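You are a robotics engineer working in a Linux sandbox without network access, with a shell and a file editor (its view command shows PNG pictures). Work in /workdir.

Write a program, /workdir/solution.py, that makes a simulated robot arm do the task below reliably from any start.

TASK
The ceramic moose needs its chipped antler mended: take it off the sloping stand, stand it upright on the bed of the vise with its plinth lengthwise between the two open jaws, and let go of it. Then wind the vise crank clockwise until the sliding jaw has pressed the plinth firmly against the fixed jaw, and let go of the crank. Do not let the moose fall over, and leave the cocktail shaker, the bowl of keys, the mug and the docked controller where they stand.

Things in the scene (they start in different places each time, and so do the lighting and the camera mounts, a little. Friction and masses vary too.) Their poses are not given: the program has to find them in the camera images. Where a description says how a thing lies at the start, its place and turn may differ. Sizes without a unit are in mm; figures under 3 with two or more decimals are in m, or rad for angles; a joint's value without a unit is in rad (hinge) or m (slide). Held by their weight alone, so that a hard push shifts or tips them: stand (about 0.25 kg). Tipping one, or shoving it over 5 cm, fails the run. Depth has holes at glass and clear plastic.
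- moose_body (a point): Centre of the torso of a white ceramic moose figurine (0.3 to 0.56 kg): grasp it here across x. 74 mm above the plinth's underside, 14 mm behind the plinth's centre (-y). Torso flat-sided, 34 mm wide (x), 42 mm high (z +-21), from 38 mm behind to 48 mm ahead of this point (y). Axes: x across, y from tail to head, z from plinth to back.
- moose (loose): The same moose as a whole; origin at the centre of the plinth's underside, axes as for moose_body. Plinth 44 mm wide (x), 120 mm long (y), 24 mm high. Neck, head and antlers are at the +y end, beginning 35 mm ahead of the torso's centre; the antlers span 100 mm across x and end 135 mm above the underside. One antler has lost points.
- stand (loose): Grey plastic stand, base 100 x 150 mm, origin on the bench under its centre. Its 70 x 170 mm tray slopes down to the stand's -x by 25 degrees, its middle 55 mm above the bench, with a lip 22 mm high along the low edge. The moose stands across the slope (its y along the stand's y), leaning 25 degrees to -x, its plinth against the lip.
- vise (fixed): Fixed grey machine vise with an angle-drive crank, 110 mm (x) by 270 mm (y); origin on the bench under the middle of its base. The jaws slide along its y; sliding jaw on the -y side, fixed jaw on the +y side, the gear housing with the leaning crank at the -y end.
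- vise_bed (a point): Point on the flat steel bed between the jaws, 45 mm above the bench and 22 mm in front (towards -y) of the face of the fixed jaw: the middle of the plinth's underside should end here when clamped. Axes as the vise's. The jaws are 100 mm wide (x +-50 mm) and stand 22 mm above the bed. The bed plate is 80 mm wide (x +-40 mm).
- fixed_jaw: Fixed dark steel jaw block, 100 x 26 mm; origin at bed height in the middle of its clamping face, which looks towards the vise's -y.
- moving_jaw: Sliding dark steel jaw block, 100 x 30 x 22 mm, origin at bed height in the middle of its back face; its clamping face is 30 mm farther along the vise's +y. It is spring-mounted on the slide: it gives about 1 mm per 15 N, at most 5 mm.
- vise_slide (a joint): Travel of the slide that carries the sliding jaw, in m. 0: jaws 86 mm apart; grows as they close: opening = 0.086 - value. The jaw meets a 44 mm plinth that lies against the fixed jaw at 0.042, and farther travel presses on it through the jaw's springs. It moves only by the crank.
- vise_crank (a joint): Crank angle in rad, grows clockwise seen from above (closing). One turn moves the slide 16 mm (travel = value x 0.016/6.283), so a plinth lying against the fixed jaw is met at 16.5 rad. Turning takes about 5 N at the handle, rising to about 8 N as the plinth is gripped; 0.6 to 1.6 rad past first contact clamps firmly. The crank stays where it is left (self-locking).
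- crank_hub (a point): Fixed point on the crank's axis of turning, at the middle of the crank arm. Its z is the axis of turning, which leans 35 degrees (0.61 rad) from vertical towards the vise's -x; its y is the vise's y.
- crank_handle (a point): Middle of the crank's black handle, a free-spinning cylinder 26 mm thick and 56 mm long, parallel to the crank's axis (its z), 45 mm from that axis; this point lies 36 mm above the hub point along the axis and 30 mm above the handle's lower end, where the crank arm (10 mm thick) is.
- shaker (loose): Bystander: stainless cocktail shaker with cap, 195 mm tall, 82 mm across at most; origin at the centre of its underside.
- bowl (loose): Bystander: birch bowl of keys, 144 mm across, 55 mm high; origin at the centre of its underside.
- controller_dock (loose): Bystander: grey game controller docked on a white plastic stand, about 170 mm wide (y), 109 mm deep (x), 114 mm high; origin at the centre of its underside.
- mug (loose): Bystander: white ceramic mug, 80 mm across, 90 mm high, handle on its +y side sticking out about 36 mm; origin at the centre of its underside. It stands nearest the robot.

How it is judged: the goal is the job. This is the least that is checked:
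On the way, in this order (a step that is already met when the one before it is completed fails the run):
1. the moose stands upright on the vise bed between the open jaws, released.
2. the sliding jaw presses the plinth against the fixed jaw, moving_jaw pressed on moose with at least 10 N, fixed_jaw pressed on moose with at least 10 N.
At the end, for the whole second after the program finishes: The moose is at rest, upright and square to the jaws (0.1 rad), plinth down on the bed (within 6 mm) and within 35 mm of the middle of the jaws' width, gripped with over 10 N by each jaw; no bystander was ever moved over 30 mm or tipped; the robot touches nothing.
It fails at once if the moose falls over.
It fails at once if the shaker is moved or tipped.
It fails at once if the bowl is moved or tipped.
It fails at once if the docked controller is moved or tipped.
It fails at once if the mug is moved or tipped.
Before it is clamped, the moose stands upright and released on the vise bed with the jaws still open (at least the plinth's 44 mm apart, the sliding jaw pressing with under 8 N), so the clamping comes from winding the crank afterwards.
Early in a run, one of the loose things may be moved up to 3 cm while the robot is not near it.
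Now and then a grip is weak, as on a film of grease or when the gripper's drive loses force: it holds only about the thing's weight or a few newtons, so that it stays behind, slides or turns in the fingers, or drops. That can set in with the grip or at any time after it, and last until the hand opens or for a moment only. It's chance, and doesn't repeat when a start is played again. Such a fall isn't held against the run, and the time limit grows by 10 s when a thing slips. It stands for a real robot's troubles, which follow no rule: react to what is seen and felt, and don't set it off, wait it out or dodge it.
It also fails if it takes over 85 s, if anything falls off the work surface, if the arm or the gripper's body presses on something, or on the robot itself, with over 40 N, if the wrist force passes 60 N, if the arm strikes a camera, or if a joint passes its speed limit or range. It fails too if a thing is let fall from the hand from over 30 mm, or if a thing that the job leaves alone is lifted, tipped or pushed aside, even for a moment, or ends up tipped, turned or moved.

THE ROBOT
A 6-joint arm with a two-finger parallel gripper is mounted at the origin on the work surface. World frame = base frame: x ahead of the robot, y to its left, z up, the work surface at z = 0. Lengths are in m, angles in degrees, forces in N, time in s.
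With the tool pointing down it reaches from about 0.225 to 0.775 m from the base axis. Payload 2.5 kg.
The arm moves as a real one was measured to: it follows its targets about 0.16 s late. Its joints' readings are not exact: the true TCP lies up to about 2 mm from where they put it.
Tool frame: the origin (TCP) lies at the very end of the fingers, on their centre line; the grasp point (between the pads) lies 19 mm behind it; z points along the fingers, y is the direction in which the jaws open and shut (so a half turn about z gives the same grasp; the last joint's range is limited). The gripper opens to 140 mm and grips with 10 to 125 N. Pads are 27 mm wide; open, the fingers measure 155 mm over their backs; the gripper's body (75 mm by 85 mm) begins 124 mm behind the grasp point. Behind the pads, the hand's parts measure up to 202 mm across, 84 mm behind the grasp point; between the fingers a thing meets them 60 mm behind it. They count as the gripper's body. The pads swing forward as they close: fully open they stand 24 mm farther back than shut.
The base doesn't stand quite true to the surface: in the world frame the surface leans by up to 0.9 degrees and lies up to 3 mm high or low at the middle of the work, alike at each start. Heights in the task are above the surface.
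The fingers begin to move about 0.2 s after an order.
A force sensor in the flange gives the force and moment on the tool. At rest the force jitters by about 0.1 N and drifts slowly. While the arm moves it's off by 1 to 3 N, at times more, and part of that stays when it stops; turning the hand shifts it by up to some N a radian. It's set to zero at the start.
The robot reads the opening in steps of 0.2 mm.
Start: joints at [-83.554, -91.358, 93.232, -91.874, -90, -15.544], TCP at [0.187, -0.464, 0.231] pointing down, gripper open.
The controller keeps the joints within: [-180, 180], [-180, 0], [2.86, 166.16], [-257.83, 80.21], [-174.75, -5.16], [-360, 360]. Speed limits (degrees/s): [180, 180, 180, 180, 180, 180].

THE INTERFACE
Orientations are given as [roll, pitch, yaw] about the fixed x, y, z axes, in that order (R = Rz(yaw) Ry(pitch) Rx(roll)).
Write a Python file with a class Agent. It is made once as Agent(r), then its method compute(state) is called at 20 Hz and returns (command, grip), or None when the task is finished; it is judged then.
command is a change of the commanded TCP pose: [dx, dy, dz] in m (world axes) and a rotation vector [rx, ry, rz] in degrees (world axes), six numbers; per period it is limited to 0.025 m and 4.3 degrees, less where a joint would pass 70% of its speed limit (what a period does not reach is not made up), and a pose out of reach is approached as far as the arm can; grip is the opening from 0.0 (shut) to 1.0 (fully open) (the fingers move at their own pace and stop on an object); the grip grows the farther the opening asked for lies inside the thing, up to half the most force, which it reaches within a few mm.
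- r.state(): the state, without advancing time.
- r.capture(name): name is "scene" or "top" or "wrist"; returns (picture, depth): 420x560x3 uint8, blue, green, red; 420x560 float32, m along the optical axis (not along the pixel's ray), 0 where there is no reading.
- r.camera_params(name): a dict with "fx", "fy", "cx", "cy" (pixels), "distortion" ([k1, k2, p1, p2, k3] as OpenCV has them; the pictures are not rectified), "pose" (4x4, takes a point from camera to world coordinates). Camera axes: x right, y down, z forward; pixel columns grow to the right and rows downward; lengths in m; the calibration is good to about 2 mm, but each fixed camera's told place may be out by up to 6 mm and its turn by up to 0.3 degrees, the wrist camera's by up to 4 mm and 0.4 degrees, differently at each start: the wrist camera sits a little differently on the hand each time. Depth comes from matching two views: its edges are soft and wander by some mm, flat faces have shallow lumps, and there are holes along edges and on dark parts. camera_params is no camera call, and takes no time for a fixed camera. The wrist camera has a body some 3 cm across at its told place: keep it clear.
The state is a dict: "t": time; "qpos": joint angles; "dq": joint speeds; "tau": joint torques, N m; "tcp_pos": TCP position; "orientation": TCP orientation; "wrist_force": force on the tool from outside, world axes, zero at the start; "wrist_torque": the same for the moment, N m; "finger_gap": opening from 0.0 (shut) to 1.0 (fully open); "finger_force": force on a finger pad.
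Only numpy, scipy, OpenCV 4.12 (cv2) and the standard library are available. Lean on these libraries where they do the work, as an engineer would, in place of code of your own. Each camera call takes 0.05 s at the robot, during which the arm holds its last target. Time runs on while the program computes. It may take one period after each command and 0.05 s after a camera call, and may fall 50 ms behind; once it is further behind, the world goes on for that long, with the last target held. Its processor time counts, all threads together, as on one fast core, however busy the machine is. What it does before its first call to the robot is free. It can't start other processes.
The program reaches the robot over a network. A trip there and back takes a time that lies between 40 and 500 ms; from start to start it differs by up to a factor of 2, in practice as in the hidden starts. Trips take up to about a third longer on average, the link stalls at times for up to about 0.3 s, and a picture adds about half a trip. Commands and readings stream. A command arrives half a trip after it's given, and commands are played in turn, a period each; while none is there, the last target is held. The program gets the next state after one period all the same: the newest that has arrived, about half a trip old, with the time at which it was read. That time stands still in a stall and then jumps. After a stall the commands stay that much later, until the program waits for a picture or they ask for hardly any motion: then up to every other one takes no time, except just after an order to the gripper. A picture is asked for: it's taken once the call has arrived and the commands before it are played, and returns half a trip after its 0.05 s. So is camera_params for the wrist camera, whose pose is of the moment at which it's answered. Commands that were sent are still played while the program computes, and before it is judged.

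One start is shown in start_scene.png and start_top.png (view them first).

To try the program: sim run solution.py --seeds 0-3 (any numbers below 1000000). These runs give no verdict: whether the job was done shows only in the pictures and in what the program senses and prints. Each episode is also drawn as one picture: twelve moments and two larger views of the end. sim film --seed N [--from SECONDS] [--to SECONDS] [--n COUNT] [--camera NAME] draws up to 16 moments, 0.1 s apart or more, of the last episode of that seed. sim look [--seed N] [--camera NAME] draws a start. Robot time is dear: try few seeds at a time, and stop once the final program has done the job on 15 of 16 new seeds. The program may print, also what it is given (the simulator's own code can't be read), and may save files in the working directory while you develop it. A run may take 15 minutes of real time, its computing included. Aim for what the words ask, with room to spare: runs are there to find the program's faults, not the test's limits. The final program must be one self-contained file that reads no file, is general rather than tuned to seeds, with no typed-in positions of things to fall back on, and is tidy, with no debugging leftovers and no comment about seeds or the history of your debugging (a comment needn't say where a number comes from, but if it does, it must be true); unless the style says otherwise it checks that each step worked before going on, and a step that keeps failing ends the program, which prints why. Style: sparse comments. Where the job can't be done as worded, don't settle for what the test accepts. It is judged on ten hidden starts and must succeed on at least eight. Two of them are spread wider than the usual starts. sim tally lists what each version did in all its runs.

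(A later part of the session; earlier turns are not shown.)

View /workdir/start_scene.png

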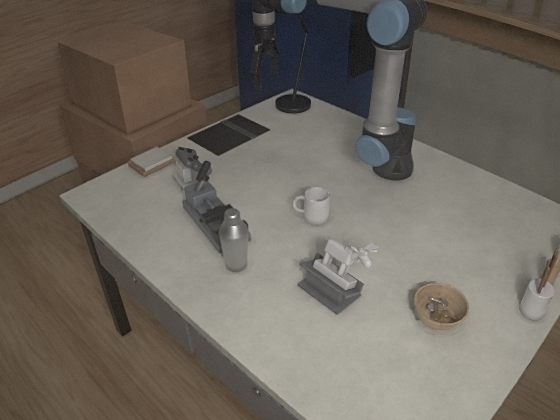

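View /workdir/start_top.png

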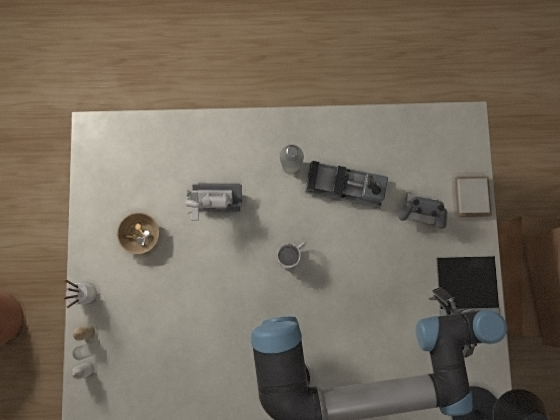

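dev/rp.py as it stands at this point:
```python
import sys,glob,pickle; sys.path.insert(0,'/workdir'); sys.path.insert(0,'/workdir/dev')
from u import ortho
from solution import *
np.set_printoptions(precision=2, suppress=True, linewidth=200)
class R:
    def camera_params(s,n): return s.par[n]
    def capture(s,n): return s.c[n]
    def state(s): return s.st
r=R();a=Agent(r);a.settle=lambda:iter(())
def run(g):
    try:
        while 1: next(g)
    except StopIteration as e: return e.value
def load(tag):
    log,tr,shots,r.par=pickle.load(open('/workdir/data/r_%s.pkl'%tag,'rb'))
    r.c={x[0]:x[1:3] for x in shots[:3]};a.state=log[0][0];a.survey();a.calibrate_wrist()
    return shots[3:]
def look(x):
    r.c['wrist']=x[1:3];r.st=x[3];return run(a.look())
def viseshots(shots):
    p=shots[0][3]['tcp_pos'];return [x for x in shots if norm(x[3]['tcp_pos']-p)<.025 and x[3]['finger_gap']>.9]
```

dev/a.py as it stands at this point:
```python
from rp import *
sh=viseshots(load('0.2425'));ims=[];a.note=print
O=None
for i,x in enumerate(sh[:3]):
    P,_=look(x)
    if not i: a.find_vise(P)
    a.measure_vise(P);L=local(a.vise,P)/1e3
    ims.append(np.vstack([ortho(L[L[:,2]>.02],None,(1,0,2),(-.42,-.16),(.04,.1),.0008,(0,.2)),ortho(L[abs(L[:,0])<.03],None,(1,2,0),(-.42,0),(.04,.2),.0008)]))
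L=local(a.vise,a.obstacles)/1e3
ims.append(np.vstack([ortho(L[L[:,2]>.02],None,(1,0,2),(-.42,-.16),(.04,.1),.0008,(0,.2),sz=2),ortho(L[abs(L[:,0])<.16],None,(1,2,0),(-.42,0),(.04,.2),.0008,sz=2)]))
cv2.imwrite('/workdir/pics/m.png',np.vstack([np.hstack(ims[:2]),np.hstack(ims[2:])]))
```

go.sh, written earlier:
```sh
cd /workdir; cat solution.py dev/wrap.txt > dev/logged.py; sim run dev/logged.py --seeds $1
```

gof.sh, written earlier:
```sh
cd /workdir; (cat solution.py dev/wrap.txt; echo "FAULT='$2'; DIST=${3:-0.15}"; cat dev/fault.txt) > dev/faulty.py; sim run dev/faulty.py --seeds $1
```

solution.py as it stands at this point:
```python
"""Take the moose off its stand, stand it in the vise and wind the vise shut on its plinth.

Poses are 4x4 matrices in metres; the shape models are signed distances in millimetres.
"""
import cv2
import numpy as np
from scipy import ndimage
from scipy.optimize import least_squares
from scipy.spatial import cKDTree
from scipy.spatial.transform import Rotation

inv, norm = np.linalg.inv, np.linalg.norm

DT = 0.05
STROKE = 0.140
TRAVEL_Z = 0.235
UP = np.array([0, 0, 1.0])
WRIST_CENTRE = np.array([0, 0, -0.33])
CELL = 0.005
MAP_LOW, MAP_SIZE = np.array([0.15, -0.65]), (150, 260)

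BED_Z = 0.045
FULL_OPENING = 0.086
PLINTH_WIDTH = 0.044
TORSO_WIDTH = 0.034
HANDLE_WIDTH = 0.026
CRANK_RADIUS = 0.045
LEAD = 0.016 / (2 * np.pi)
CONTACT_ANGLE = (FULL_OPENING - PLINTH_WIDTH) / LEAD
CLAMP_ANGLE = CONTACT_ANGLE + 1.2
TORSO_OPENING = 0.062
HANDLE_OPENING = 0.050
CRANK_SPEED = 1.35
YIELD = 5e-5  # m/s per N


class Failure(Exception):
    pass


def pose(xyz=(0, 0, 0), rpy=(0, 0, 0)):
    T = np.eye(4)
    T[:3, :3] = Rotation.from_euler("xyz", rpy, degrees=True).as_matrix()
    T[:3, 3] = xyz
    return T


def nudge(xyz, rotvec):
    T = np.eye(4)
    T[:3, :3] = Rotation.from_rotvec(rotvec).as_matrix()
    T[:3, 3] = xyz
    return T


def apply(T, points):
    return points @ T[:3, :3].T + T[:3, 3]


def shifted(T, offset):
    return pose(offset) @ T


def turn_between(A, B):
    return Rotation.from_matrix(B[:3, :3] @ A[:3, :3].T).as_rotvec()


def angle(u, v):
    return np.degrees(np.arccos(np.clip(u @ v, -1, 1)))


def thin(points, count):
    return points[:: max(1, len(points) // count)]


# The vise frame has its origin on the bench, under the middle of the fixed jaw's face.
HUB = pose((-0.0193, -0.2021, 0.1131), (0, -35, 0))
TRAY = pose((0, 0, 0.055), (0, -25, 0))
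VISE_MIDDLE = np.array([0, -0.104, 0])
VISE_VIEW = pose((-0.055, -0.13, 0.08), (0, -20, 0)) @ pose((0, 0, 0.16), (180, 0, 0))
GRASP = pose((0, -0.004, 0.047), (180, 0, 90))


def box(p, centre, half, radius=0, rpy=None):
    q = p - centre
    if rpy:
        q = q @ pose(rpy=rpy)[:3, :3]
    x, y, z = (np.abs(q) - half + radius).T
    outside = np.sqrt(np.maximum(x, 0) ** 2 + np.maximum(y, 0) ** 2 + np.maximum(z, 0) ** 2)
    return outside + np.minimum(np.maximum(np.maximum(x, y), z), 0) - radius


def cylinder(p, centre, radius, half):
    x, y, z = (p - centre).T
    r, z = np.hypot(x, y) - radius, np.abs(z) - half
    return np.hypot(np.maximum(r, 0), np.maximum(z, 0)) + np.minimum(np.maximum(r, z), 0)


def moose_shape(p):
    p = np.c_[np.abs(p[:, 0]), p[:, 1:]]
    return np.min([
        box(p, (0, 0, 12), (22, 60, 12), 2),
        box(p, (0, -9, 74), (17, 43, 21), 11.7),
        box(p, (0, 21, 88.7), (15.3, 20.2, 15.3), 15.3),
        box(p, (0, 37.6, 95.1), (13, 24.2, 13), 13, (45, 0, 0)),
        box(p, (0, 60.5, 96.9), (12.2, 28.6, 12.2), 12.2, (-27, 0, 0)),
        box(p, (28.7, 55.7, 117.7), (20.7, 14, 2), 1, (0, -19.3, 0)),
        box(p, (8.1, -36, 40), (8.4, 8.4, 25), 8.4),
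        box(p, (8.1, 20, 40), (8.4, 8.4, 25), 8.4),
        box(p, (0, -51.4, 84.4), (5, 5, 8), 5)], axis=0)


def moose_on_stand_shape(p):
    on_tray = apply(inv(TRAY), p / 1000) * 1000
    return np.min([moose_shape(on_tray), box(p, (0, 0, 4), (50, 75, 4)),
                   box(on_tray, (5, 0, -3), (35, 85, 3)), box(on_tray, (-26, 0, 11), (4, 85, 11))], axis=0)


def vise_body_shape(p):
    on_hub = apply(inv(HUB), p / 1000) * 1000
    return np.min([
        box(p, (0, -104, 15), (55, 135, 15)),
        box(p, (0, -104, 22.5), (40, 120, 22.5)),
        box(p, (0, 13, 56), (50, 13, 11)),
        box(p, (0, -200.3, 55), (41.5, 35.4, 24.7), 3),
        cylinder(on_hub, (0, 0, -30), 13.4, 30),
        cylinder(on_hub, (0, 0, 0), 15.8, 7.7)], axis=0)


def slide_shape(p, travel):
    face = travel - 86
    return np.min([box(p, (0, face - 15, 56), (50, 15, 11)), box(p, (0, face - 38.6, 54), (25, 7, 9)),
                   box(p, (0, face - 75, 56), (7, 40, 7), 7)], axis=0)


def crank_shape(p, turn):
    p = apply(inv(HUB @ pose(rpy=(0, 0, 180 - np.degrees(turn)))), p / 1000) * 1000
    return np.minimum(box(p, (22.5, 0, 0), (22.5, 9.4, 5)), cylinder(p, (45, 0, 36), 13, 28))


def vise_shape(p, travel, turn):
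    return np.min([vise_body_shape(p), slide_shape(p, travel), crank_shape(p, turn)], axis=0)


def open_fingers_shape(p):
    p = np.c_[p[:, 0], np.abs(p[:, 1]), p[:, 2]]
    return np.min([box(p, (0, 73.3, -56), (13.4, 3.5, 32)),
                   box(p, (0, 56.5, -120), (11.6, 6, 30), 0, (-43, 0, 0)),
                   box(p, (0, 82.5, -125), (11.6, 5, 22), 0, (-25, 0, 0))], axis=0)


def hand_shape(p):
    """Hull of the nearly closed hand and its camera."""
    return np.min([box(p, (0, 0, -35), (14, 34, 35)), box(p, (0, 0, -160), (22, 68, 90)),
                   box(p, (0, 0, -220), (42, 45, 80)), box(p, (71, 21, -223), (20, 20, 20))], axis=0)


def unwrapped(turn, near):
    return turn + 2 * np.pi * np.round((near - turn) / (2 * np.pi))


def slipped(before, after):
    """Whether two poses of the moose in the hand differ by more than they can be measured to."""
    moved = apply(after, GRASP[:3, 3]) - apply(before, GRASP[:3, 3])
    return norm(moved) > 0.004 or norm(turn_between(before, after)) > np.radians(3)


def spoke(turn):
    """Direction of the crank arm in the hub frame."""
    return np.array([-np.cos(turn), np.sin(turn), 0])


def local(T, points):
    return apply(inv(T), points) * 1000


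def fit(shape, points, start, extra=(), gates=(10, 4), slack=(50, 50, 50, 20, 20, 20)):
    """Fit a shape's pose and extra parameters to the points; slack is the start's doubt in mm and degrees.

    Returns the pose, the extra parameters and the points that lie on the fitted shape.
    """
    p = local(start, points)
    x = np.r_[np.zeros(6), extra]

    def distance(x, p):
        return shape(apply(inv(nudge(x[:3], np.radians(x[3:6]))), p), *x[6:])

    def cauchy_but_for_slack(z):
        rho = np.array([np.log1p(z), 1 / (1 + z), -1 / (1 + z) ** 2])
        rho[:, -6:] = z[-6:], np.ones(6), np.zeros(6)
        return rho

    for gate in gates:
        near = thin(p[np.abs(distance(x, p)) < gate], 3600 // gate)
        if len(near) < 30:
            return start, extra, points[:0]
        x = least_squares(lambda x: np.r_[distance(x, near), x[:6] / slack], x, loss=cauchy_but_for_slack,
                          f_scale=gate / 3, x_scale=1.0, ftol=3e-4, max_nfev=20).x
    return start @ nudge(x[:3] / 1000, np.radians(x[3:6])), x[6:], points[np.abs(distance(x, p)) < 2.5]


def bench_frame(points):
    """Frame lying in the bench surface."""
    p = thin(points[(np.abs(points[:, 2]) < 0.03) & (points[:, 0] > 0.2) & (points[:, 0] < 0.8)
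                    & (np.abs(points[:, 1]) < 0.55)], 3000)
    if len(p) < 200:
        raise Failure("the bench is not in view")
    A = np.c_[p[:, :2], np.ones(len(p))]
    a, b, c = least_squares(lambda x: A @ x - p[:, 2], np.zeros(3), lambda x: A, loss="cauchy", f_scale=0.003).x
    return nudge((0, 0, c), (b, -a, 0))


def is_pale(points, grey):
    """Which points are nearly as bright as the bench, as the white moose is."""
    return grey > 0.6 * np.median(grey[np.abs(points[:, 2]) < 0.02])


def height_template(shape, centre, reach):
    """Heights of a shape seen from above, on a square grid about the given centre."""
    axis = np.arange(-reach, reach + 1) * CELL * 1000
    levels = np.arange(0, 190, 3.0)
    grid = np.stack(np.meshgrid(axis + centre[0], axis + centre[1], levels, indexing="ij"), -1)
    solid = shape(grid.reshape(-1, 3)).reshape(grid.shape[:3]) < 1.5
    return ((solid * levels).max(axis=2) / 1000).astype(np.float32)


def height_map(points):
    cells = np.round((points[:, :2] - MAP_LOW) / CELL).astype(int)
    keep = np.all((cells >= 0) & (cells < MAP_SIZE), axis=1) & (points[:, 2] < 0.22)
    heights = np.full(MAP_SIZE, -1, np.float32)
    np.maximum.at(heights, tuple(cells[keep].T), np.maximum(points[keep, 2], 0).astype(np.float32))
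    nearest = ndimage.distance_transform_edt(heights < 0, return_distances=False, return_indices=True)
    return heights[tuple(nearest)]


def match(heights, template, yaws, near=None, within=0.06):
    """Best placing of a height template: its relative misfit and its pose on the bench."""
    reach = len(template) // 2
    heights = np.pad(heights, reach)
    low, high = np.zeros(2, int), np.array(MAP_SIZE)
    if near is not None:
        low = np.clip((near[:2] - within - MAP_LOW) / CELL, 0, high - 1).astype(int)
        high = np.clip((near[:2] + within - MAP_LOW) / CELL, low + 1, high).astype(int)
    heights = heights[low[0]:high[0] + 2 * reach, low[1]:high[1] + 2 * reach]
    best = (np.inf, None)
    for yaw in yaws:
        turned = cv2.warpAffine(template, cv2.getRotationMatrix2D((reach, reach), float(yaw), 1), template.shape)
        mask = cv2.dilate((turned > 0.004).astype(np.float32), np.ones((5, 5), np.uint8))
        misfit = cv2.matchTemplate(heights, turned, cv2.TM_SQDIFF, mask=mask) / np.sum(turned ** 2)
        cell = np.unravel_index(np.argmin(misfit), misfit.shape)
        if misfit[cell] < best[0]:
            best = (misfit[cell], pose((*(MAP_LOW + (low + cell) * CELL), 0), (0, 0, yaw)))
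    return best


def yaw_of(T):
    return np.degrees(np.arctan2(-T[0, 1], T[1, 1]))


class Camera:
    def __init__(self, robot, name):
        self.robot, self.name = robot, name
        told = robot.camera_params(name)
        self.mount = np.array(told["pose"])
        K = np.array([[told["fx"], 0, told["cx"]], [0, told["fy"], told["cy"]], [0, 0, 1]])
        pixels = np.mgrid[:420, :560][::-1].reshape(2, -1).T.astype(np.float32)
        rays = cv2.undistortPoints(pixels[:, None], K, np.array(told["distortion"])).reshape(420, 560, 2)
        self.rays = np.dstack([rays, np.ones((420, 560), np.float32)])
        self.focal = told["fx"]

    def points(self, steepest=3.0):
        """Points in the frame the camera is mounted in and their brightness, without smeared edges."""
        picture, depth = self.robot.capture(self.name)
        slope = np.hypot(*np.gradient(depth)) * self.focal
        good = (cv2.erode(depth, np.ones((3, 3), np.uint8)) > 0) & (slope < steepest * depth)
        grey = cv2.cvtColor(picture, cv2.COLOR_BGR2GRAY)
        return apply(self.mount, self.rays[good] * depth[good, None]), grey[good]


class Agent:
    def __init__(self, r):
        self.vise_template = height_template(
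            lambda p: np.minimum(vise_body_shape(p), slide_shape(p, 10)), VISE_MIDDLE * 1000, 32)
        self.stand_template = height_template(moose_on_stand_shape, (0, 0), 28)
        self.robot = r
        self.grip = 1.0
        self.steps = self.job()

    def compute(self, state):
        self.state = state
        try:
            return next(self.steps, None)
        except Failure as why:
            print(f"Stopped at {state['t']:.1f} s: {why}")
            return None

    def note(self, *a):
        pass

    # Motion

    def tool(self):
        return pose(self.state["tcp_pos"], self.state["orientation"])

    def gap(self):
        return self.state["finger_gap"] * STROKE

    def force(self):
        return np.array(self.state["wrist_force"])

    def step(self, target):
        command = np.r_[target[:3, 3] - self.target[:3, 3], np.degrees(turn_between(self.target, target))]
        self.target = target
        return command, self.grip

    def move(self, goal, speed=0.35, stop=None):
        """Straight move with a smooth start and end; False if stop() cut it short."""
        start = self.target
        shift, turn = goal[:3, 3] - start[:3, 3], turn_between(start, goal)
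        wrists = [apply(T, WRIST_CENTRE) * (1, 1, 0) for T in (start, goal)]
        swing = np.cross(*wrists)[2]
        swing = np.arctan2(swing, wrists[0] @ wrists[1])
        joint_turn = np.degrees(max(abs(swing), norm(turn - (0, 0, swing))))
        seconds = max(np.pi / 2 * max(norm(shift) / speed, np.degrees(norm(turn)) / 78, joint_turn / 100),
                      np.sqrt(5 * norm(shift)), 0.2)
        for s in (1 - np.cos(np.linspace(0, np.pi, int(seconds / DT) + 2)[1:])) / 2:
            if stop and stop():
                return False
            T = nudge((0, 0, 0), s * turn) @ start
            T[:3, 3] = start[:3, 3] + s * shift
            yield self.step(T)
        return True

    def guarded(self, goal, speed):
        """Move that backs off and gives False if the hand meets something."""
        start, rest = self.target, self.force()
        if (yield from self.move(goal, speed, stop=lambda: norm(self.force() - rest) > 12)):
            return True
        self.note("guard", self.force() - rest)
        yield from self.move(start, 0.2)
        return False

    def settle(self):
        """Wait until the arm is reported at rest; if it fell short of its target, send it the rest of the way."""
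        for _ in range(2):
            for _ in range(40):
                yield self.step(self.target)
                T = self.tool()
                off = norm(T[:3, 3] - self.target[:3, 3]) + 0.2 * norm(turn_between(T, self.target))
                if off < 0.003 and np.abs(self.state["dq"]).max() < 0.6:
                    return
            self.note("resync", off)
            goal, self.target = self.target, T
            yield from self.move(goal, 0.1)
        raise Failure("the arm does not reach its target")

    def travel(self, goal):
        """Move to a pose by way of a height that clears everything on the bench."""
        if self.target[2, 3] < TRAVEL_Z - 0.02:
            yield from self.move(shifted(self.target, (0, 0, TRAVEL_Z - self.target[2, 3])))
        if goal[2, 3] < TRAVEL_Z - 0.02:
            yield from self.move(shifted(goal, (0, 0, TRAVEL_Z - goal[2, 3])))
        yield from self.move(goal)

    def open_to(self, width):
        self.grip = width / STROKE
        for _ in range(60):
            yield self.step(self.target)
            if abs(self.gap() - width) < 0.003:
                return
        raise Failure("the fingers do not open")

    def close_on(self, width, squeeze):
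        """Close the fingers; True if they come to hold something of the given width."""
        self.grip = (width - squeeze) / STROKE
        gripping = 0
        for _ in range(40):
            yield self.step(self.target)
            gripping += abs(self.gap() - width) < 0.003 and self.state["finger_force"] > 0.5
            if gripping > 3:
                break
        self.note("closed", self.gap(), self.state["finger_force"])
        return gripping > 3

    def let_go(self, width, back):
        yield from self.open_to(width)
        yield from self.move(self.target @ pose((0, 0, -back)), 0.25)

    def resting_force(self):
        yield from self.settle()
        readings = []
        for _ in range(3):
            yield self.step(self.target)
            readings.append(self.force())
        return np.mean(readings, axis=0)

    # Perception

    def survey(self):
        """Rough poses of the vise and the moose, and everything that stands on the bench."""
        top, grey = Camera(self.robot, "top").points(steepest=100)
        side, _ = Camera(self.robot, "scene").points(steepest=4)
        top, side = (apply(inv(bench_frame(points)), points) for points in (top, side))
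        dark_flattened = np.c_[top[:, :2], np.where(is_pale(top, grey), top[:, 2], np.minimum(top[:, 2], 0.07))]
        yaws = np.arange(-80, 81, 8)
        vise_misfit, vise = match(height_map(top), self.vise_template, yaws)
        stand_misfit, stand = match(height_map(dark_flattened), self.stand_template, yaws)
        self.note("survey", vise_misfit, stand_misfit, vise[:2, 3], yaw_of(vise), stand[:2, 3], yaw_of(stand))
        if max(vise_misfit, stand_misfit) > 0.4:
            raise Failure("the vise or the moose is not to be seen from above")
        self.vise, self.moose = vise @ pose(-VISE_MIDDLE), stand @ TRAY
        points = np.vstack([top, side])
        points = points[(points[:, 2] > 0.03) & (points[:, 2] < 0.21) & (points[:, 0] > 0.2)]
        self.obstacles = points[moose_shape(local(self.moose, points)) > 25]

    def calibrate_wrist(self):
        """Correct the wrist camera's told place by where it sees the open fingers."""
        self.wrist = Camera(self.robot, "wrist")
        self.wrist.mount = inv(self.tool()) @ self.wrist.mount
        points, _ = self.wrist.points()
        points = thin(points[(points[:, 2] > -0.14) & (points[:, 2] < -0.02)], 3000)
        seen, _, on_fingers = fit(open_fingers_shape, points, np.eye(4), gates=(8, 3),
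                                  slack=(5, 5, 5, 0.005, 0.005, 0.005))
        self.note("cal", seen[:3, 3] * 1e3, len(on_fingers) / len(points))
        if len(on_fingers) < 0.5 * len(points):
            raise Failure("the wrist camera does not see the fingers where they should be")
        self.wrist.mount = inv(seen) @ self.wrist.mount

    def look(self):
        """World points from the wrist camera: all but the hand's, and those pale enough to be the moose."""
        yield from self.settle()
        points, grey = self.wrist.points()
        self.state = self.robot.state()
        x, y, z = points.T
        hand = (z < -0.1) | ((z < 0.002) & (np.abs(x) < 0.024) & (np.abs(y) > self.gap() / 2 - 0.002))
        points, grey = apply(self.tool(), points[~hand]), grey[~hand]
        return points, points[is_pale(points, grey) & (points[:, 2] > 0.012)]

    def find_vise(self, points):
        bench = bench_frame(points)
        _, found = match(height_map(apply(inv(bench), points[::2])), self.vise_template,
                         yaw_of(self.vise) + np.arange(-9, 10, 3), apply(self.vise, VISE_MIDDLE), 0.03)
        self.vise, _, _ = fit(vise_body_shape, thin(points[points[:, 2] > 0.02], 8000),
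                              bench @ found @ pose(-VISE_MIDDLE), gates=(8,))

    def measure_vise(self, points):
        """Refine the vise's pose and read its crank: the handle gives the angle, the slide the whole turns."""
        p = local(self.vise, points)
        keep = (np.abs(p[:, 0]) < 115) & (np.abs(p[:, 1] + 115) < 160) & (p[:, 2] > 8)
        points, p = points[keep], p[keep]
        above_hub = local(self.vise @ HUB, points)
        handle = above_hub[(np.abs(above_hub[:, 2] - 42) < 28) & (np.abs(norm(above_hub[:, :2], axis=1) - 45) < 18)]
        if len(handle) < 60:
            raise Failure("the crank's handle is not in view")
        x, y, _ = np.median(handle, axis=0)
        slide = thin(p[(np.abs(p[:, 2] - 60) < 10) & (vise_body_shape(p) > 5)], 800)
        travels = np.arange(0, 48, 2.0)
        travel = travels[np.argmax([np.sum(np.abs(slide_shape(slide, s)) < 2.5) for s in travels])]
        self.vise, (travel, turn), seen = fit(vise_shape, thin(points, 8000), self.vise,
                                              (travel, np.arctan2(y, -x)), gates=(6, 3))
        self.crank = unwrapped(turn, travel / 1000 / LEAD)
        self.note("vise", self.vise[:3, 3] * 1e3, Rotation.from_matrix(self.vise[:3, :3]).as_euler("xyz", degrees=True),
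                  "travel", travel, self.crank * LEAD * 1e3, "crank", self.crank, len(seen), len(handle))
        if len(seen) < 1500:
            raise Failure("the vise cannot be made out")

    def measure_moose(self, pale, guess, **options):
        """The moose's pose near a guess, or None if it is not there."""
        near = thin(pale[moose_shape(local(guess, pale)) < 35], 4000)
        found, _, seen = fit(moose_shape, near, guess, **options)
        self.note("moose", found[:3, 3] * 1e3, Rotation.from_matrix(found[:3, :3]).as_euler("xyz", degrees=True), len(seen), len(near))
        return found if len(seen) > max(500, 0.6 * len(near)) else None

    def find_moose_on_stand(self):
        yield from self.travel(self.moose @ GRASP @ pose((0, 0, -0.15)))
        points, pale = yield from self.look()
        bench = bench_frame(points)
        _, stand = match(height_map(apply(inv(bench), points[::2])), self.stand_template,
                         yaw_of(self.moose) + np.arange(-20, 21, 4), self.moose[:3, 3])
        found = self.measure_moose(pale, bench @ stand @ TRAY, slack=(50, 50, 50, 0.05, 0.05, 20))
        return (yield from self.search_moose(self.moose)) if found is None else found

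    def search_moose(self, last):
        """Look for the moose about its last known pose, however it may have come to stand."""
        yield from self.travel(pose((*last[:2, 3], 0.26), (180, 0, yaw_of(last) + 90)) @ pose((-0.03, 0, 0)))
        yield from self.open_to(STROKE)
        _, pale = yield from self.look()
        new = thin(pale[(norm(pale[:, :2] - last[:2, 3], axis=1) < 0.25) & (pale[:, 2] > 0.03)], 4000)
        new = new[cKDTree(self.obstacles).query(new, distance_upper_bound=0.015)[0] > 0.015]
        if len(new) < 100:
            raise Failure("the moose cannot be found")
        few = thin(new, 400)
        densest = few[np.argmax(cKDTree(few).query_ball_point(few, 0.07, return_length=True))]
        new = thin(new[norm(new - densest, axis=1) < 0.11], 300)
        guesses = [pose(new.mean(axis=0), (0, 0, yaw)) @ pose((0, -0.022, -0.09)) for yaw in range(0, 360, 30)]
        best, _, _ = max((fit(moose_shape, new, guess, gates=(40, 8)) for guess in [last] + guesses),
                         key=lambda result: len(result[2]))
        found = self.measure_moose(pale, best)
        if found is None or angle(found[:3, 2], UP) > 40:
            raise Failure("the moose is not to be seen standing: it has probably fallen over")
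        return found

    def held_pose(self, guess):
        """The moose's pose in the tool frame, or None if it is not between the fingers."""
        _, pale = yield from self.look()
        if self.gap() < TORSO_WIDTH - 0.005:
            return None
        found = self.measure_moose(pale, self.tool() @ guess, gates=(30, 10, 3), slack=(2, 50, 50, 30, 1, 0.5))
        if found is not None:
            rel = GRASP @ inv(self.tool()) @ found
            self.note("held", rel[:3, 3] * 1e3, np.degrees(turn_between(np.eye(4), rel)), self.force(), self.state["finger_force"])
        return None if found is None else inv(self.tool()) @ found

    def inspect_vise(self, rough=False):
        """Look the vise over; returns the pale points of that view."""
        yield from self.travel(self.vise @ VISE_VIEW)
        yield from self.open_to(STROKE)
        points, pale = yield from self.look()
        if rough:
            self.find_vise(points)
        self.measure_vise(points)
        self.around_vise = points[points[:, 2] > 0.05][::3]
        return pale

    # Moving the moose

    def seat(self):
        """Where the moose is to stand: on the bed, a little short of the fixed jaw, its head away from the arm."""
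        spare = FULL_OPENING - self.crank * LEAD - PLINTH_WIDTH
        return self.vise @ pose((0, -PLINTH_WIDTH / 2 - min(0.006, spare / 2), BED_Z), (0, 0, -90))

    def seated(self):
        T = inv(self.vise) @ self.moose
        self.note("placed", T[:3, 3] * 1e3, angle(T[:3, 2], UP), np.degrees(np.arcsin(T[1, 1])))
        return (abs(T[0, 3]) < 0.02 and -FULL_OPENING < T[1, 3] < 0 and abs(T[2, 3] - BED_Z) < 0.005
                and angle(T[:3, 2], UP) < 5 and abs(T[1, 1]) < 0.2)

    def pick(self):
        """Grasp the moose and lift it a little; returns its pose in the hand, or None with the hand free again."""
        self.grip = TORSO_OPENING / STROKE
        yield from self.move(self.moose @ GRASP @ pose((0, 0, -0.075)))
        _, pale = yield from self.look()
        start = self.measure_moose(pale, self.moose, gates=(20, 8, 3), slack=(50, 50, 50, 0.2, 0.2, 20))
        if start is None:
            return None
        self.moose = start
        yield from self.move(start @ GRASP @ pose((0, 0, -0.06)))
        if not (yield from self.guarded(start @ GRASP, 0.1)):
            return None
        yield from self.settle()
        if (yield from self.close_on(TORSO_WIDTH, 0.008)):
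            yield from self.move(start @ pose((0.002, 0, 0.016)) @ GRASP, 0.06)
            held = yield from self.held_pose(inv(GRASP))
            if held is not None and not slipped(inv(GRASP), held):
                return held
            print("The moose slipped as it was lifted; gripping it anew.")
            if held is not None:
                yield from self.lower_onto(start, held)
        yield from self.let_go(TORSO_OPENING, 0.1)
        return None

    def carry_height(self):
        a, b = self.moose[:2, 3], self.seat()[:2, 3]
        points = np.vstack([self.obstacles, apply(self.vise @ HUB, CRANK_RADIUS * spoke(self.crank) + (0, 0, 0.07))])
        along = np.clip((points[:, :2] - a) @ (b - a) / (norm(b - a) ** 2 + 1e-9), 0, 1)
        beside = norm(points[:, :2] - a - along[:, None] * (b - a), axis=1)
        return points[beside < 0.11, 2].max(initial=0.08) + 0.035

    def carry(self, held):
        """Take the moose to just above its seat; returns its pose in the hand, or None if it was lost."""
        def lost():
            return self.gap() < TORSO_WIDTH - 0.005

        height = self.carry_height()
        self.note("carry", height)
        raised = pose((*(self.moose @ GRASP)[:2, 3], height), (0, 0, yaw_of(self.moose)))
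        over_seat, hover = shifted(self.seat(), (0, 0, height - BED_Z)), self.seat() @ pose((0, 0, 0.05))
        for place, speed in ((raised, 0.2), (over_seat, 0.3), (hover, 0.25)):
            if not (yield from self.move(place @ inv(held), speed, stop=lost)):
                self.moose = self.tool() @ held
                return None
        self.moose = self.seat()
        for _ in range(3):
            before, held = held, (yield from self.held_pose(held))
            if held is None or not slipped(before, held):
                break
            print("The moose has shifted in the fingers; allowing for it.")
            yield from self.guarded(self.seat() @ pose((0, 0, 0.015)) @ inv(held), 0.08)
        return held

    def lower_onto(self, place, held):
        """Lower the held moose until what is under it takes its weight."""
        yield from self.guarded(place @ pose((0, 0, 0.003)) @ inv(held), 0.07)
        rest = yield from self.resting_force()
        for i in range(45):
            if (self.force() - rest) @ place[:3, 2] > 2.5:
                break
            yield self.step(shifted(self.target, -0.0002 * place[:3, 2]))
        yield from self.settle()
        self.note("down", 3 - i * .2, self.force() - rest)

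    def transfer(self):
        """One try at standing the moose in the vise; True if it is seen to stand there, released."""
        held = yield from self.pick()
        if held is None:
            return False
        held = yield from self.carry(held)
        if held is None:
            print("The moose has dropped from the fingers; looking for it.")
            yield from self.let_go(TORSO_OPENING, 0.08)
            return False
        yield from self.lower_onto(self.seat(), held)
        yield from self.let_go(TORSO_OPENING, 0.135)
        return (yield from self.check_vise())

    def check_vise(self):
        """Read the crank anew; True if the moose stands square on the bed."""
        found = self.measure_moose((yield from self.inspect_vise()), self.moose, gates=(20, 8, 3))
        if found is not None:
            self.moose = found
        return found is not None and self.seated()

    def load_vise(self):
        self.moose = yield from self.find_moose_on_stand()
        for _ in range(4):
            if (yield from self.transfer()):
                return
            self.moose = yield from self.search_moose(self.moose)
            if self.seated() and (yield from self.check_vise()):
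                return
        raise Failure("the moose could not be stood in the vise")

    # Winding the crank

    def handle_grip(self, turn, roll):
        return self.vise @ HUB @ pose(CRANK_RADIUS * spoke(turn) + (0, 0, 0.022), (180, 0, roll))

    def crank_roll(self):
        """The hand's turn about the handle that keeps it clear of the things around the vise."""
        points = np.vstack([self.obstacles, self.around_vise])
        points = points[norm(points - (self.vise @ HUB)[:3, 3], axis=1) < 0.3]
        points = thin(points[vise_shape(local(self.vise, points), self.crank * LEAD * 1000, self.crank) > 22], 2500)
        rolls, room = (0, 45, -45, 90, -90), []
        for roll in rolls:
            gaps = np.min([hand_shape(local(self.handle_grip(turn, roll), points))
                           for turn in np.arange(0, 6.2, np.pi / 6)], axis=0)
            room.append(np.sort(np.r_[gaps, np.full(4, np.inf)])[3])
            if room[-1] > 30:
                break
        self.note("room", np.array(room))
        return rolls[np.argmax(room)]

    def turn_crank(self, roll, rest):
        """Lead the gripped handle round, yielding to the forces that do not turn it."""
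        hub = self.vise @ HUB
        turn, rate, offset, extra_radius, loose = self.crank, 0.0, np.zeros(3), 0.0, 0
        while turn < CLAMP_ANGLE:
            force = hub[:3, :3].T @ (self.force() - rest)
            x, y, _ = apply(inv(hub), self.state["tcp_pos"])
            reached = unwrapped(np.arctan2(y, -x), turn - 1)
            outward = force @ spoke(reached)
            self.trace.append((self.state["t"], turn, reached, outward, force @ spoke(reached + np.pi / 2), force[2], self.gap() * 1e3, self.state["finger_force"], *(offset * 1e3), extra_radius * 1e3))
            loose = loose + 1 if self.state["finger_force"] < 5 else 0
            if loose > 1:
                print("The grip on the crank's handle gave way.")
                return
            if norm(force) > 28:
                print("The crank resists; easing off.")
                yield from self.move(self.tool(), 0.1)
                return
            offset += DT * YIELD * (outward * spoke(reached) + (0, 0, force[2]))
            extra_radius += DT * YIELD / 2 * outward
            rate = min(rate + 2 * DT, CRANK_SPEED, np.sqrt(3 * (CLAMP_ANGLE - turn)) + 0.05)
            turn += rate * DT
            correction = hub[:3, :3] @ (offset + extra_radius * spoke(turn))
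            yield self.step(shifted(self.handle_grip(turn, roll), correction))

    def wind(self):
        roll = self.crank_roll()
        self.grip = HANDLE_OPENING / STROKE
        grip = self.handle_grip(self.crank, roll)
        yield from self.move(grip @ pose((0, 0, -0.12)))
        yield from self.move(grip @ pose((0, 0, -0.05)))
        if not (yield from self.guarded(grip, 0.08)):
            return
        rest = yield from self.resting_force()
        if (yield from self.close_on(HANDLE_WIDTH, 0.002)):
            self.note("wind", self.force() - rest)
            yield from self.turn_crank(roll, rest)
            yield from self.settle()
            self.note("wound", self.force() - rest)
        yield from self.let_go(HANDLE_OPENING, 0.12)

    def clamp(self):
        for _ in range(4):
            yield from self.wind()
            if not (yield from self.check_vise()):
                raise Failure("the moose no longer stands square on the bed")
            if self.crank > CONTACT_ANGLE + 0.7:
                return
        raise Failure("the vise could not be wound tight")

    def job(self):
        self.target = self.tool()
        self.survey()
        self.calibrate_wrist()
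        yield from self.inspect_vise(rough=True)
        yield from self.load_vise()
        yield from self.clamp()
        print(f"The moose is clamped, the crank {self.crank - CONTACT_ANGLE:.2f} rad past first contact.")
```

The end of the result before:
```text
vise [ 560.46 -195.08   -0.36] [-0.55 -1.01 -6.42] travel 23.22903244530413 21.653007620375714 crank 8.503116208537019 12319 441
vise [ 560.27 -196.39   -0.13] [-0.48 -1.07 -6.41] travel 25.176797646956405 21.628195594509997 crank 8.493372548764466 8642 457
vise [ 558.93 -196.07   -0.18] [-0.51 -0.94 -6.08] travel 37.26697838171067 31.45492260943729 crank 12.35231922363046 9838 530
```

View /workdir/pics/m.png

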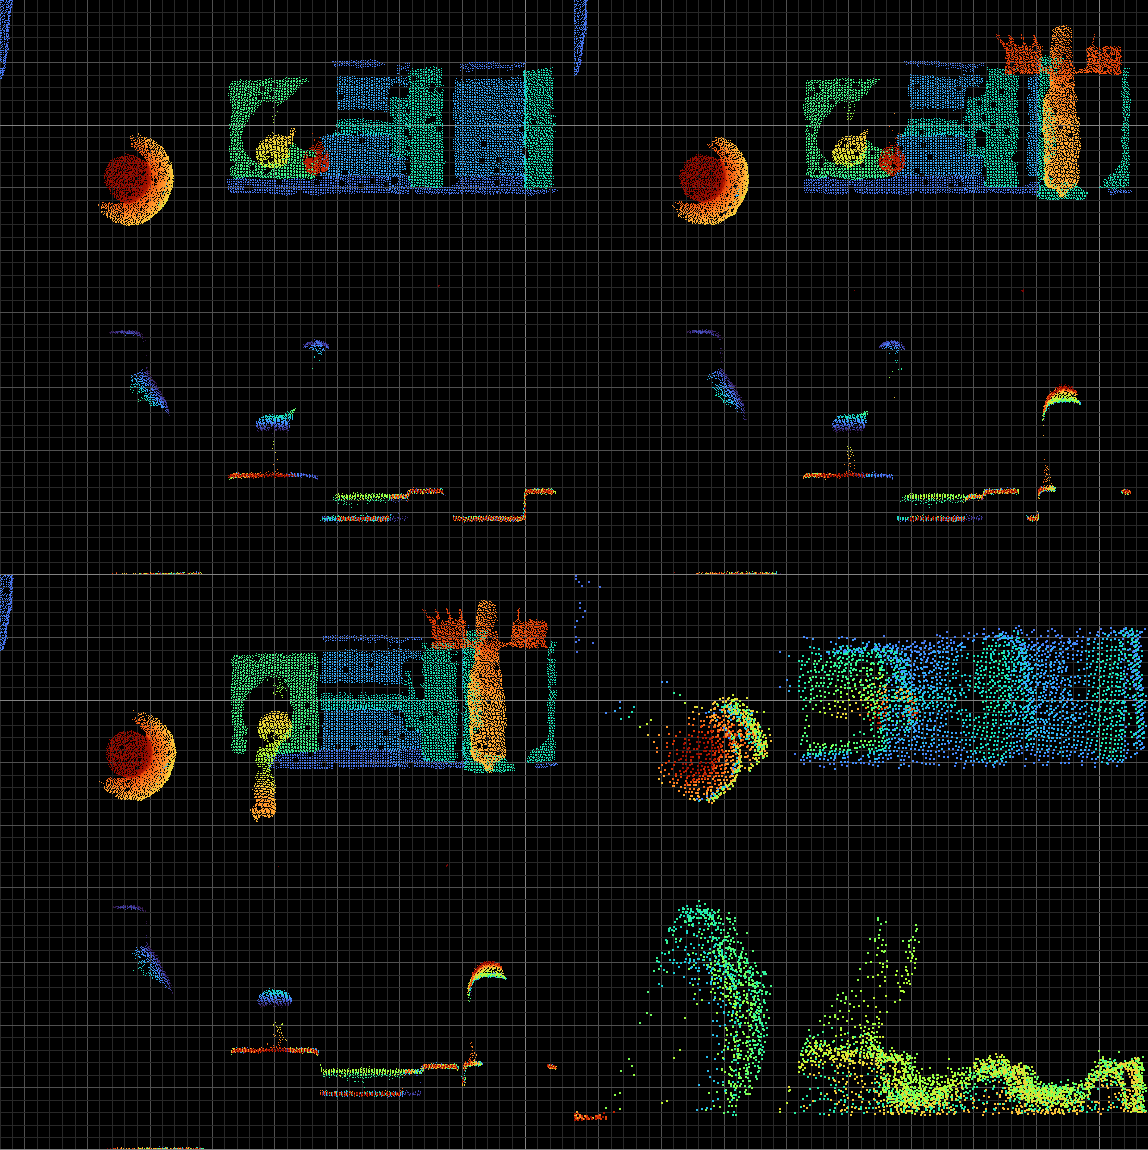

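```bash
cd /workdir; cat > dev/a.py <<'E'
from rp import *
import solution as S
src=open('/workdir/solution.py').read()
data=[f[-10:-4] for f in sorted(glob.glob('/workdir/data/r_*'))]
obox=S.box
for steep in (3,5,10):
  for rad in (0,4):
   for rm in (0,1):
    S.Camera.points.__defaults__=(steep,)
    res=[];ys=[];sp=[]
    for tag in data:
        S.box=obox
        sh=viseshots(load(tag));log=[];a.note=lambda *x:log.append(x);V=[]
        for i,x in enumerate(sh):
            P,pale=look(x)
            if not i: a.find_vise(P)
            else:
                M=a.measure_moose(pale,a.seat(),gates=(20,8,3))
                if M is None: continue
                if rm: P=P[moose_shape(local(M,P))>5]
            S.box=lambda p,c,h,r=0,rpy=None:obox(p,c,h,max(r,rad),rpy)
            a.measure_vise(P);S.box=obox
            l=log[-1];res.append(l[4]-min(l[5],44));V.append(np.r_[apply(a.vise,HUB[:3,3])*1e3,yaw_of(a.vise)])
            if i and a.crank>17: ys.append((inv(a.vise)@M)[1,3]*1e3)
        sp.append(np.array(V)-np.mean(V,0))
    print(steep,rad,rm,'travel err %.1f sd %.1f max %.1f'%(np.mean(res),np.std(res),np.abs(res).max()),'moose y %.1f sd %.1f'%(np.mean(ys),np.std(ys)),np.vstack(sp).std(0))
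E
cd dev; OMP_NUM_THREADS=1 python3 a.py
```

```text
Traceback (most recent call last):
  File "/workdir/dev/a.py", line 13, in <module>
    sh=viseshots(load(tag));log=[];a.note=lambda *x:log.append(x);V=[]
                 ~~~~^^^^^
  File "/workdir/dev/rp.py", line 16, in load
    r.c={x[0]:x[1:3] for x in shots[:3]};a.state=log[0][0];a.survey();a.calibrate_wrist()
                                                           ~~~~~~~~^^
  File "/workdir/solution.py", line 401, in survey
    side, _ = Camera(self.robot, "scene").points(steepest=4)
              ~~~~~~^^^^^^^^^^^^^^^^^^^^^
  File "/workdir/solution.py", line 262, in __init__
    told = robot.camera_params(name)
  File "/workdir/dev/rp.py", line 6, in camera_params
    def camera_params(s,n): return s.par[n]
                                   ~~~~~^^^
KeyError: 'scene'
```

```bash
cd /workdir/dev; mv ../data/r_0.2509.pkl ../data/old.pkl;  OMP_NUM_THREADS=1 python3 a.py
```

```text
3 0 0 travel err 2.3 sd 1.2 max 5.8 moose y -20.7 sd 0.6 [0.19 0.65 0.05 0.15]
3 0 1 travel err 1.2 sd 1.4 max 3.7 moose y -20.6 sd 0.7 [0.18 0.68 0.05 0.11]
3 4 0 travel err 1.4 sd 0.9 max 4.4 moose y -20.7 sd 0.4 [0.15 0.45 0.05 0.08]
3 4 1 travel err 0.5 sd 1.1 max 3.0 moose y -20.8 sd 0.6 [0.14 0.43 0.05 0.11]
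5 0 0 travel err 1.9 sd 1.0 max 5.5 moose y -21.0 sd 0.5 [0.17 0.45 0.06 0.06]
5 0 1 travel err 1.0 sd 1.1 max 2.3 moose y -21.0 sd 0.4 [0.14 0.36 0.07 0.07]
5 4 0 travel err 1.5 sd 1.1 max 4.6 moose y -21.0 sd 0.5 [0.16 0.32 0.06 0.07]
5 4 1 travel err 0.6 sd 1.2 max 2.8 moose y -21.0 sd 0.6 [0.16 0.41 0.05 0.07]
10 0 0 travel err 1.8 sd 0.9 max 5.0 moose y -21.3 sd 0.4 [0.15 0.27 0.06 0.07]
10 0 1 travel err 0.8 sd 1.1 max 2.9 moose y -21.1 sd 0.5 [0.12 0.28 0.05 0.06]
10 4 0 travel err 1.1 sd 0.8 max 3.4 moose y -21.2 sd 0.4 [0.14 0.23 0.07 0.06]
10 4 1 travel err 0.5 sd 1.1 max 1.8 moose y -21.1 sd 0.4 [0.15 0.24 0.07 0.06]
```

```bash
cd /workdir; python3 - <<'E'
s=open('solution.py').read()
def rep(a,b):
    global s
    assert s.count(a)==1,a
    s=s.replace(a,b)
rep("(50, 13, 11))","(50, 13, 11), 4)");rep("(41.5, 35.4, 24.7), 3)","(41.5, 35.4, 24.7), 4)")
rep('''[box(p, (0, face - 15, 56), (50, 15, 11)), box(p, (0, face - 38.6, 54), (25, 7, 9)),''','''[box(p, (0, face - 15, 56), (50, 15, 11), 4), box(p, (0, face - 38.6, 54), (25, 7, 9), 4),''')
rep("(55, 135, 15))","(55, 135, 15), 4)");rep("(40, 120, 22.5))","(40, 120, 22.5), 4)")
rep("def points(self, steepest=3.0)","def points(self, steepest)")
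rep("points, _ = self.wrist.points()","points, _ = self.wrist.points(steepest=3)")
rep("def look(self):","def look(self, steepest=3):")
rep("points, grey = self.wrist.points()","points, grey = self.wrist.points(steepest)")
a=s.index("    def inspect_vise"); b=s.index("    # Moving the moose")
s=s[:a]+'''    def view_vise(self):
        yield from self.travel(self.vise @ VISE_VIEW)
        yield from self.open_to(STROKE)
        return (yield from self.look(steepest=8))

    def apart_from_vise(self, points):
        return points[vise_shape(local(self.vise, points), self.crank * LEAD * 1000, self.crank) > 22]

    def find_vise(self):
        points, _ = yield from self.view_vise()
        bench = bench_frame(points)
        _, found = match(height_map(apply(inv(bench), points[::2])), self.vise_template,
                         yaw_of(self.vise) + np.arange(-9, 10, 3), apply(self.vise, VISE_MIDDLE), 0.03)
        self.vise, _, _ = fit(vise_body_shape, thin(points[points[:, 2] > 0.02], 8000),
                              bench @ found @ pose(-VISE_MIDDLE), gates=(8,))
        self.measure_vise(points)
        self.bystanders = self.apart_from_vise(self.obstacles)

    def check_vise(self):
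        """Read the crank anew; True if the moose stands square on the bed."""
        points, pale = yield from self.view_vise()
        found = self.measure_moose(pale, self.moose, gates=(20, 8, 3))
        if found is None:
            return False
        self.moose = found
        points = points[(points[:, 2] > 0.008) & (points[:, 2] < 0.22)]
        self.measure_vise(points[moose_shape(local(found, points)) > 5])
        self.around_vise = self.apart_from_vise(points[points[:, 2] > 0.05][::3])
        return self.seated()

'''+s[b:]
a=s.index("    def find_vise(self, points)"); b=s.index("    def measure_vise")
s=s[:a]+s[b:]
a=s.index("    def check_vise(self):\n        \"\"\"Read the crank anew; True if the moose stands square on the bed.\"\"\"\n        found"); b=s.index("    def load_vise")
s=s[:a]+s[b:]
rep("yield from self.inspect_vise(rough=True)","yield from self.find_vise()")
rep('''        points = np.vstack([self.obstacles, self.around_vise])
        points = points[norm(points - (self.vise @ HUB)[:3, 3], axis=1) < 0.3]
        points = thin(points[vise_shape(local(self.vise, points), self.crank * LEAD * 1000, self.crank) > 22], 2500)
''','''        points = np.vstack([self.bystanders, self.around_vise])
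        points = thin(points[norm(points - (self.vise @ HUB)[:3, 3], axis=1) < 0.3], 2500)
''')
rep("YIELD = 5e-5","YIELD = 8e-5");rep("norm(force) > 28","norm(force) > 30")
rep('''def close_on(self, width, squeeze):
        """Close the fingers; True if they come to hold something of the given width."""''','''def close_on(self, width, squeeze, least_force):
        """Close the fingers; True if they come to grip something of the given width."""''')
rep('self.state["finger_force"] > 0.5','self.state["finger_force"] > least_force')
rep("self.close_on(TORSO_WIDTH, 0.008)","self.close_on(TORSO_WIDTH, 0.008, FIRM_GRIP)")
rep("self.close_on(HANDLE_WIDTH, 0.002)","self.close_on(HANDLE_WIDTH, 0.002, LIGHT_GRIP)")
rep('self.state["finger_force"] < 5 else','self.state["finger_force"] < LIGHT_GRIP else')
rep("CRANK_SPEED = 1.35","FIRM_GRIP, LIGHT_GRIP = 25, 6  # least finger force, N, on the moose and on the handle\nCRANK_SPEED = 1.35")
rep('''def slipped(before, after):''','''def slipped(before, after, leeway=1):''')
rep("norm(moved) > 0.004 or norm(turn_between(before, after)) > np.radians(3)","max(norm(moved) / 0.002, norm(turn_between(before, after)) / np.radians(1.5)) > leeway")
rep("def pick(self):","def pick(self, leeway):")
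rep("if held is not None and not slipped(inv(GRASP), held):","if held is not None and self.state[\"finger_force\"] > FIRM_GRIP and not slipped(inv(GRASP), held, leeway):")
rep('''            print("The moose slipped as it was lifted; gripping it anew.")
            if held is not None:
                yield from self.lower_onto(start, held)
''','''            if held is not None:
                yield from self.lower_onto(start, held)
        print("The grip on the moose is not sound; taking it anew.")
''')
rep("def transfer(self):","def transfer(self, leeway):");rep("self.pick()","self.pick(leeway)")
rep('''        for _ in range(4):
            if (yield from self.transfer()):''','''        for attempt in range(4):
            if (yield from self.transfer(leeway=1 + attempt)):''')
rep("held is None or not slipped(before, held):","held is None or not slipped(before, held, leeway=1.5):")
open('solution.py','w').write(s)
E
sed -i 's/g = 33.9 \/ 140/g = 34.6 \/ 140/; s/st\[.finger_force.\] > 30/s.target[2,3]>s.z0+.001/; s/        c, g = o/        c, g = o\n        if abs(g*140-26)>.1: s.z0=s.target[2,3]/' dev/fault.txt; bash dev/gof.sh 28 lift; bash dev/go.sh 27;  bash dev/go.sh 10-11
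```

```text
seed 28: ran (61.53 s, 1.48 s of it while the program computed)
  peaks (forces smoothed over 0.04 s; joint_speed as a share of its limit): {'wrist_N': 14.4, 'joint_speed': 0.69}
  printed:
      0.0 survey 0.1356 0.1076 [0.51 0.31] -16.0 [ 0.45 -0.14] 24.0
      0.0 cal [ 1.01 -1.89  1.92] 0.9544
      5.8 vise [549.68 400.62  -2.93] [ -0.17  -1.01 -18.22] travel 2.8121 1.7592 crank 0.6908 14449 573
     10.3 moose [ 449.72 -140.85   51.03] [ -0.19 -25.84  23.93] 4571 5121
     12.0 moose [ 449.58 -140.81   51.23] [ -0.19 -25.86  24.37] 3781 4217
     14.5 closed 0.0328 62.6384
     15.8 moose [ 453.55 -139.82   53.17] [  1.33 -28.06  24.19] 3678 4189
     15.8 held [  2.75  -0.91 -15.88] [ 1.42 -2.23 -0.1 ] [-4.11  0.64 -2.76] 0.9343
     17.6 down 1.6 [-3.72 -0.06  8.56]
    The grip on the moose is not sound; taking it anew.
     21.2 moose [ 449.37 -139.     50.32] [  0.44 -25.74  24.24] 6004 6367
     21.2 placed [  74.32 -544.09   50.36] 25.1355 47.3501
     23.4 moose [ 450.13 -139.22   51.15] [  0.01 -25.78  24.32] 3762 4214
     26.0 closed 0.0328 62.6845
     27.4 moose [ 445.34 -141.53   66.06] [ -0.01 -25.7   24.39] 4163 4634
     27.4 held [ 0.13 -0.56  0.07] [-0.04  0.03  0.11] [-3.48  1.25 -6.32] 62.2572
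     27.4 carry 0.1869
     33.0 moose [538.8  374.65  91.43] [   0.95   -0.35 -108.51] 5515 5877
     33.0 held [ 0.27 -0.76  0.  ] [-0.03 -0.11 -0.16] [ 0.61  0.91 -5.53] 62.239
     35.4 down 0.6 [-0.91  0.09  4.4 ]
     38.9 moose [540.42 375.44  42.46] [   1.38    0.06 -108.13] 5690 6092
     38.9 vise [549.76 399.9   -2.89] [ -0.17  -0.92 -18.32] travel 3.3942 1.7433 crank 0.6846 10343 559
     38.9 placed [ -0.45 -26.29  45.28] 0.5223 0.1838
     38.9 room [40.53]
     42.5 closed 0.0248 20.8052
     42.5 wind [-0.9   3.5   0.84]
     56.2 wound [ 1.47 -2.99  5.87]
     59.9 moose [542.11 381.2   42.41] [   1.32    0.12 -107.55] 5557 5844
     59.9 vise [549.79 400.    -3.01] [ -0.2   -1.15 -18.24] travel 43.2961 44.9189 crank 17.6396 11333 726
     59.9 placed [ -0.5  -20.42  45.36] 0.3806 0.6915
    The moose is clamped, the crank 1.15 rad past first contact.
    tag 0.2647
seed 28 drawn, picture: /workdir/pics/film_39_28.png
1 run
seed 27: ran (41.21 s, 0.83 s of it while the program computed)
  peaks (forces smoothed over 0.04 s; joint_speed as a share of its limit): {'wrist_N': 15.1, 'joint_speed': 0.53}
  printed:
      0.0 survey 0.1111 0.0938 [ 0.55 -0.3 ] -8.0 [0.51 0.08] -16.0
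      0.0 cal [-0.32  2.62  1.77] 0.949
      3.5 vise [ 559.43 -195.38   -0.48] [-0.51 -0.87 -6.3 ] travel 22.9813 21.7126 crank 8.5265 14542 683
      6.4 moose [507.29  87.75  51.15] [  0.97 -25.85 -14.9 ] 4621 5122
      8.0 moose [507.    87.08  51.4 ] [  0.24 -25.76 -14.28] 3977 4508
     10.5 closed 0.0328 63.8082
     11.8 moose [501.48  87.64  65.97] [  0.16 -25.82 -14.42] 3777 4149
     11.8 held [ 0.02 -0.69 -0.17] [-0.12 -0.14 -0.13] [-4.64  4.09 -5.18] 63.4493
     11.8 carry 0.151
     15.8 moose [ 554.74 -222.39   94.39] [  0.74  -0.6  -96.37] 4733 4975
     15.8 held [ 0.37 -0.67 -0.13] [-0.21 -0.25 -0.19] [-1.1   3.57 -3.97] 63.3274
     18.6 down -0.8 [-1.8   0.26  7.83]
     22.2 moose [ 556.03 -222.97   44.99] [  1.24  -0.4  -96.78] 5787 6022
     22.2 vise [ 559.51 -195.85   -0.2 ] [-0.42 -0.92 -6.33] travel 23.6226 21.6842 crank 8.5153 10424 651
     22.2 placed [  0.26 -27.68  44.99] 0.3118 -0.4469
     22.2 room [-5.78 -2.51 -2.51  6.81  6.81]
     27.1 closed 0.0248 20.4629
     27.1 wind [-2.68  1.19  1.34]
     35.0 wound [ 7.42 -1.79  1.03]
     39.7 moose [ 556.59 -216.17   44.87] [  1.25  -0.34 -96.28] 5663 5861
     39.7 vise [ 559.81 -195.72   -0.34] [-0.5  -0.95 -6.43] travel 43.3079 44.9621 crank 17.6566 11484 629
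     39.7 placed [ -0.16 -21.08  45.04] 0.3419 0.1483
    The moose is clamped, the crank 1.16 rad past first contact.
    tag 0.2425
seed 27 drawn, picture: /workdir/pics/film_40_27.png
1 run
seed 10: ran (42.5 s, 0.82 s of it while the program computed)
  peaks (forces smoothed over 0.04 s; joint_speed as a share of its limit): {'wrist_N': 13.55, 'joint_speed': 0.59}
  printed:
      0.0 survey 0.1531 0.1132 [0.52 0.1 ] -16.0 [ 0.48 -0.32] 16.0
      0.0 cal [-2.63 -2.35  1.93] 0.9643
      4.6 vise [536.9  197.65  -1.55] [  0.11  -0.63 -13.34] travel 19.5421 18.0094 crank 7.0723 14509 589
      8.8 moose [ 478.83 -309.7    52.02] [ -0.47 -25.56  19.35] 4561 5212
     10.3 moose [ 478.71 -310.03   51.95] [ -0.43 -25.53  18.78] 3772 4169
     12.7 closed 0.0328 62.2689
     14.0 moose [ 473.41 -311.55   66.63] [ -0.53 -25.51  18.92] 4324 4672
     14.0 held [-0.32 -0.11 -0.12] [-0.08 -0.01  0.15] [ 4.98 -0.76 -2.28] 61.8663
     14.0 carry 0.1861
     19.3 moose [529.07 170.01  93.09] [   0.51    0.03 -103.23] 4378 4626
     19.3 held [ 0.12 -0.03 -0.08] [-0.15 -0.07  0.26] [ 0.15 -2.37 -3.36] 61.7336
     22.1 down -0.4 [-3.01 -0.28 12.74]
     25.4 moose [529.13 173.06  43.32] [   0.95    0.24 -103.47] 5895 6071
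     25.4 vise [536.69 197.62  -1.7 ] [  0.05  -0.68 -13.34] travel 19.5475 18.0016 crank 7.0692 10172 644
     25.4 placed [ -1.16 -25.61  45.06] 0.3282 -0.1313
     25.4 room [49.63]
     29.0 closed 0.0248 21.7381
     29.0 wind [-4.98 -1.26  2.84]
     37.9 wound [ 5.43 -3.05  2.12]
     41.0 moose [529.89 177.52  43.32] [   0.94    0.25 -103.01] 5657 5816
     41.0 vise [536.87 197.92  -1.48] [  0.11  -0.79 -13.33] travel 42.7091 44.917 crank 17.6389 11245 696
     41.0 placed [ -1.47 -21.38  44.87] 0.2025 0.3099
    The moose is clamped, the crank 1.15 rad past first contact.
    tag 0.2699
seed 11: ran (44.58 s, 0.84 s of it while the program computed)
  peaks (forces smoothed over 0.04 s; joint_speed as a share of its limit): {'wrist_N': 12.12, 'joint_speed': 0.64}
  printed:
      0.0 survey 0.1402 0.0824 [0.44 0.23] -16.0 [ 0.44 -0.16] -16.0
      0.0 cal [-3.55  1.4   1.93] 0.9428
      4.9 vise [485.2  335.48  -3.82] [ -0.33  -0.44 -18.33] travel 8.0375 6.5406 crank 2.5685 14100 513
      8.3 moose [ 445.98 -153.95   51.8 ] [  0.56 -26.08 -17.99] 4288 4377
      9.8 moose [ 445.51 -153.99   51.81] [  0.25 -26.17 -18.39] 7322 7582
     12.1 closed 0.0328 63.1232
     13.3 moose [ 440.13 -152.34   66.35] [  0.12 -26.01 -18.2 ] 4536 4801
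     13.3 held [-0.08 -0.18 -0.2 ] [-0.06  0.09  0.18] [ 0.17  4.45 -3.89] 62.7287
     13.3 carry 0.2268
     18.6 moose [475.31 309.28  90.95] [   0.37   -0.54 -108.37] 4224 4451
     18.6 held [ 0.28 -0.37 -0.23] [-0.08 -0.08  0.14] [ 1.79  0.34 -3.29] 62.6753
     20.8 down 1.4 [-1.6   0.32  7.01]
     24.0 moose [474.47 309.33  41.46] [   0.81   -0.26 -108.78] 5313 5507
     24.0 vise [485.86 335.11  -3.53] [ -0.25  -0.39 -18.62] travel 8.2556 6.5651 crank 2.5781 9999 541
     24.0 placed [ -2.25 -28.26  44.88] 0.423 -0.1594
     24.0 room [41.3]
     27.5 closed 0.0248 19.5991
     27.5 wind [-0.61  1.05  0.93]
     39.7 wound [ 6.89 -2.8   1.02]
     43.1 moose [476.64 316.04  41.31] [   0.81   -0.34 -108.18] 5116 5265
     43.1 vise [485.74 335.16  -3.66] [ -0.32  -0.5  -18.5 ] travel 42.9679 44.9781 crank 17.6629 11017 645
     43.1 placed [ -2.18 -21.26  44.88] 0.3184 0.3235
    The moose is clamped, the crank 1.17 rad past first contact.
    tag 0.2399
seed 10 drawn, picture: /workdir/pics/film_42_10.png
seed 11 drawn, picture: /workdir/pics/film_42_11.png
2 run
```

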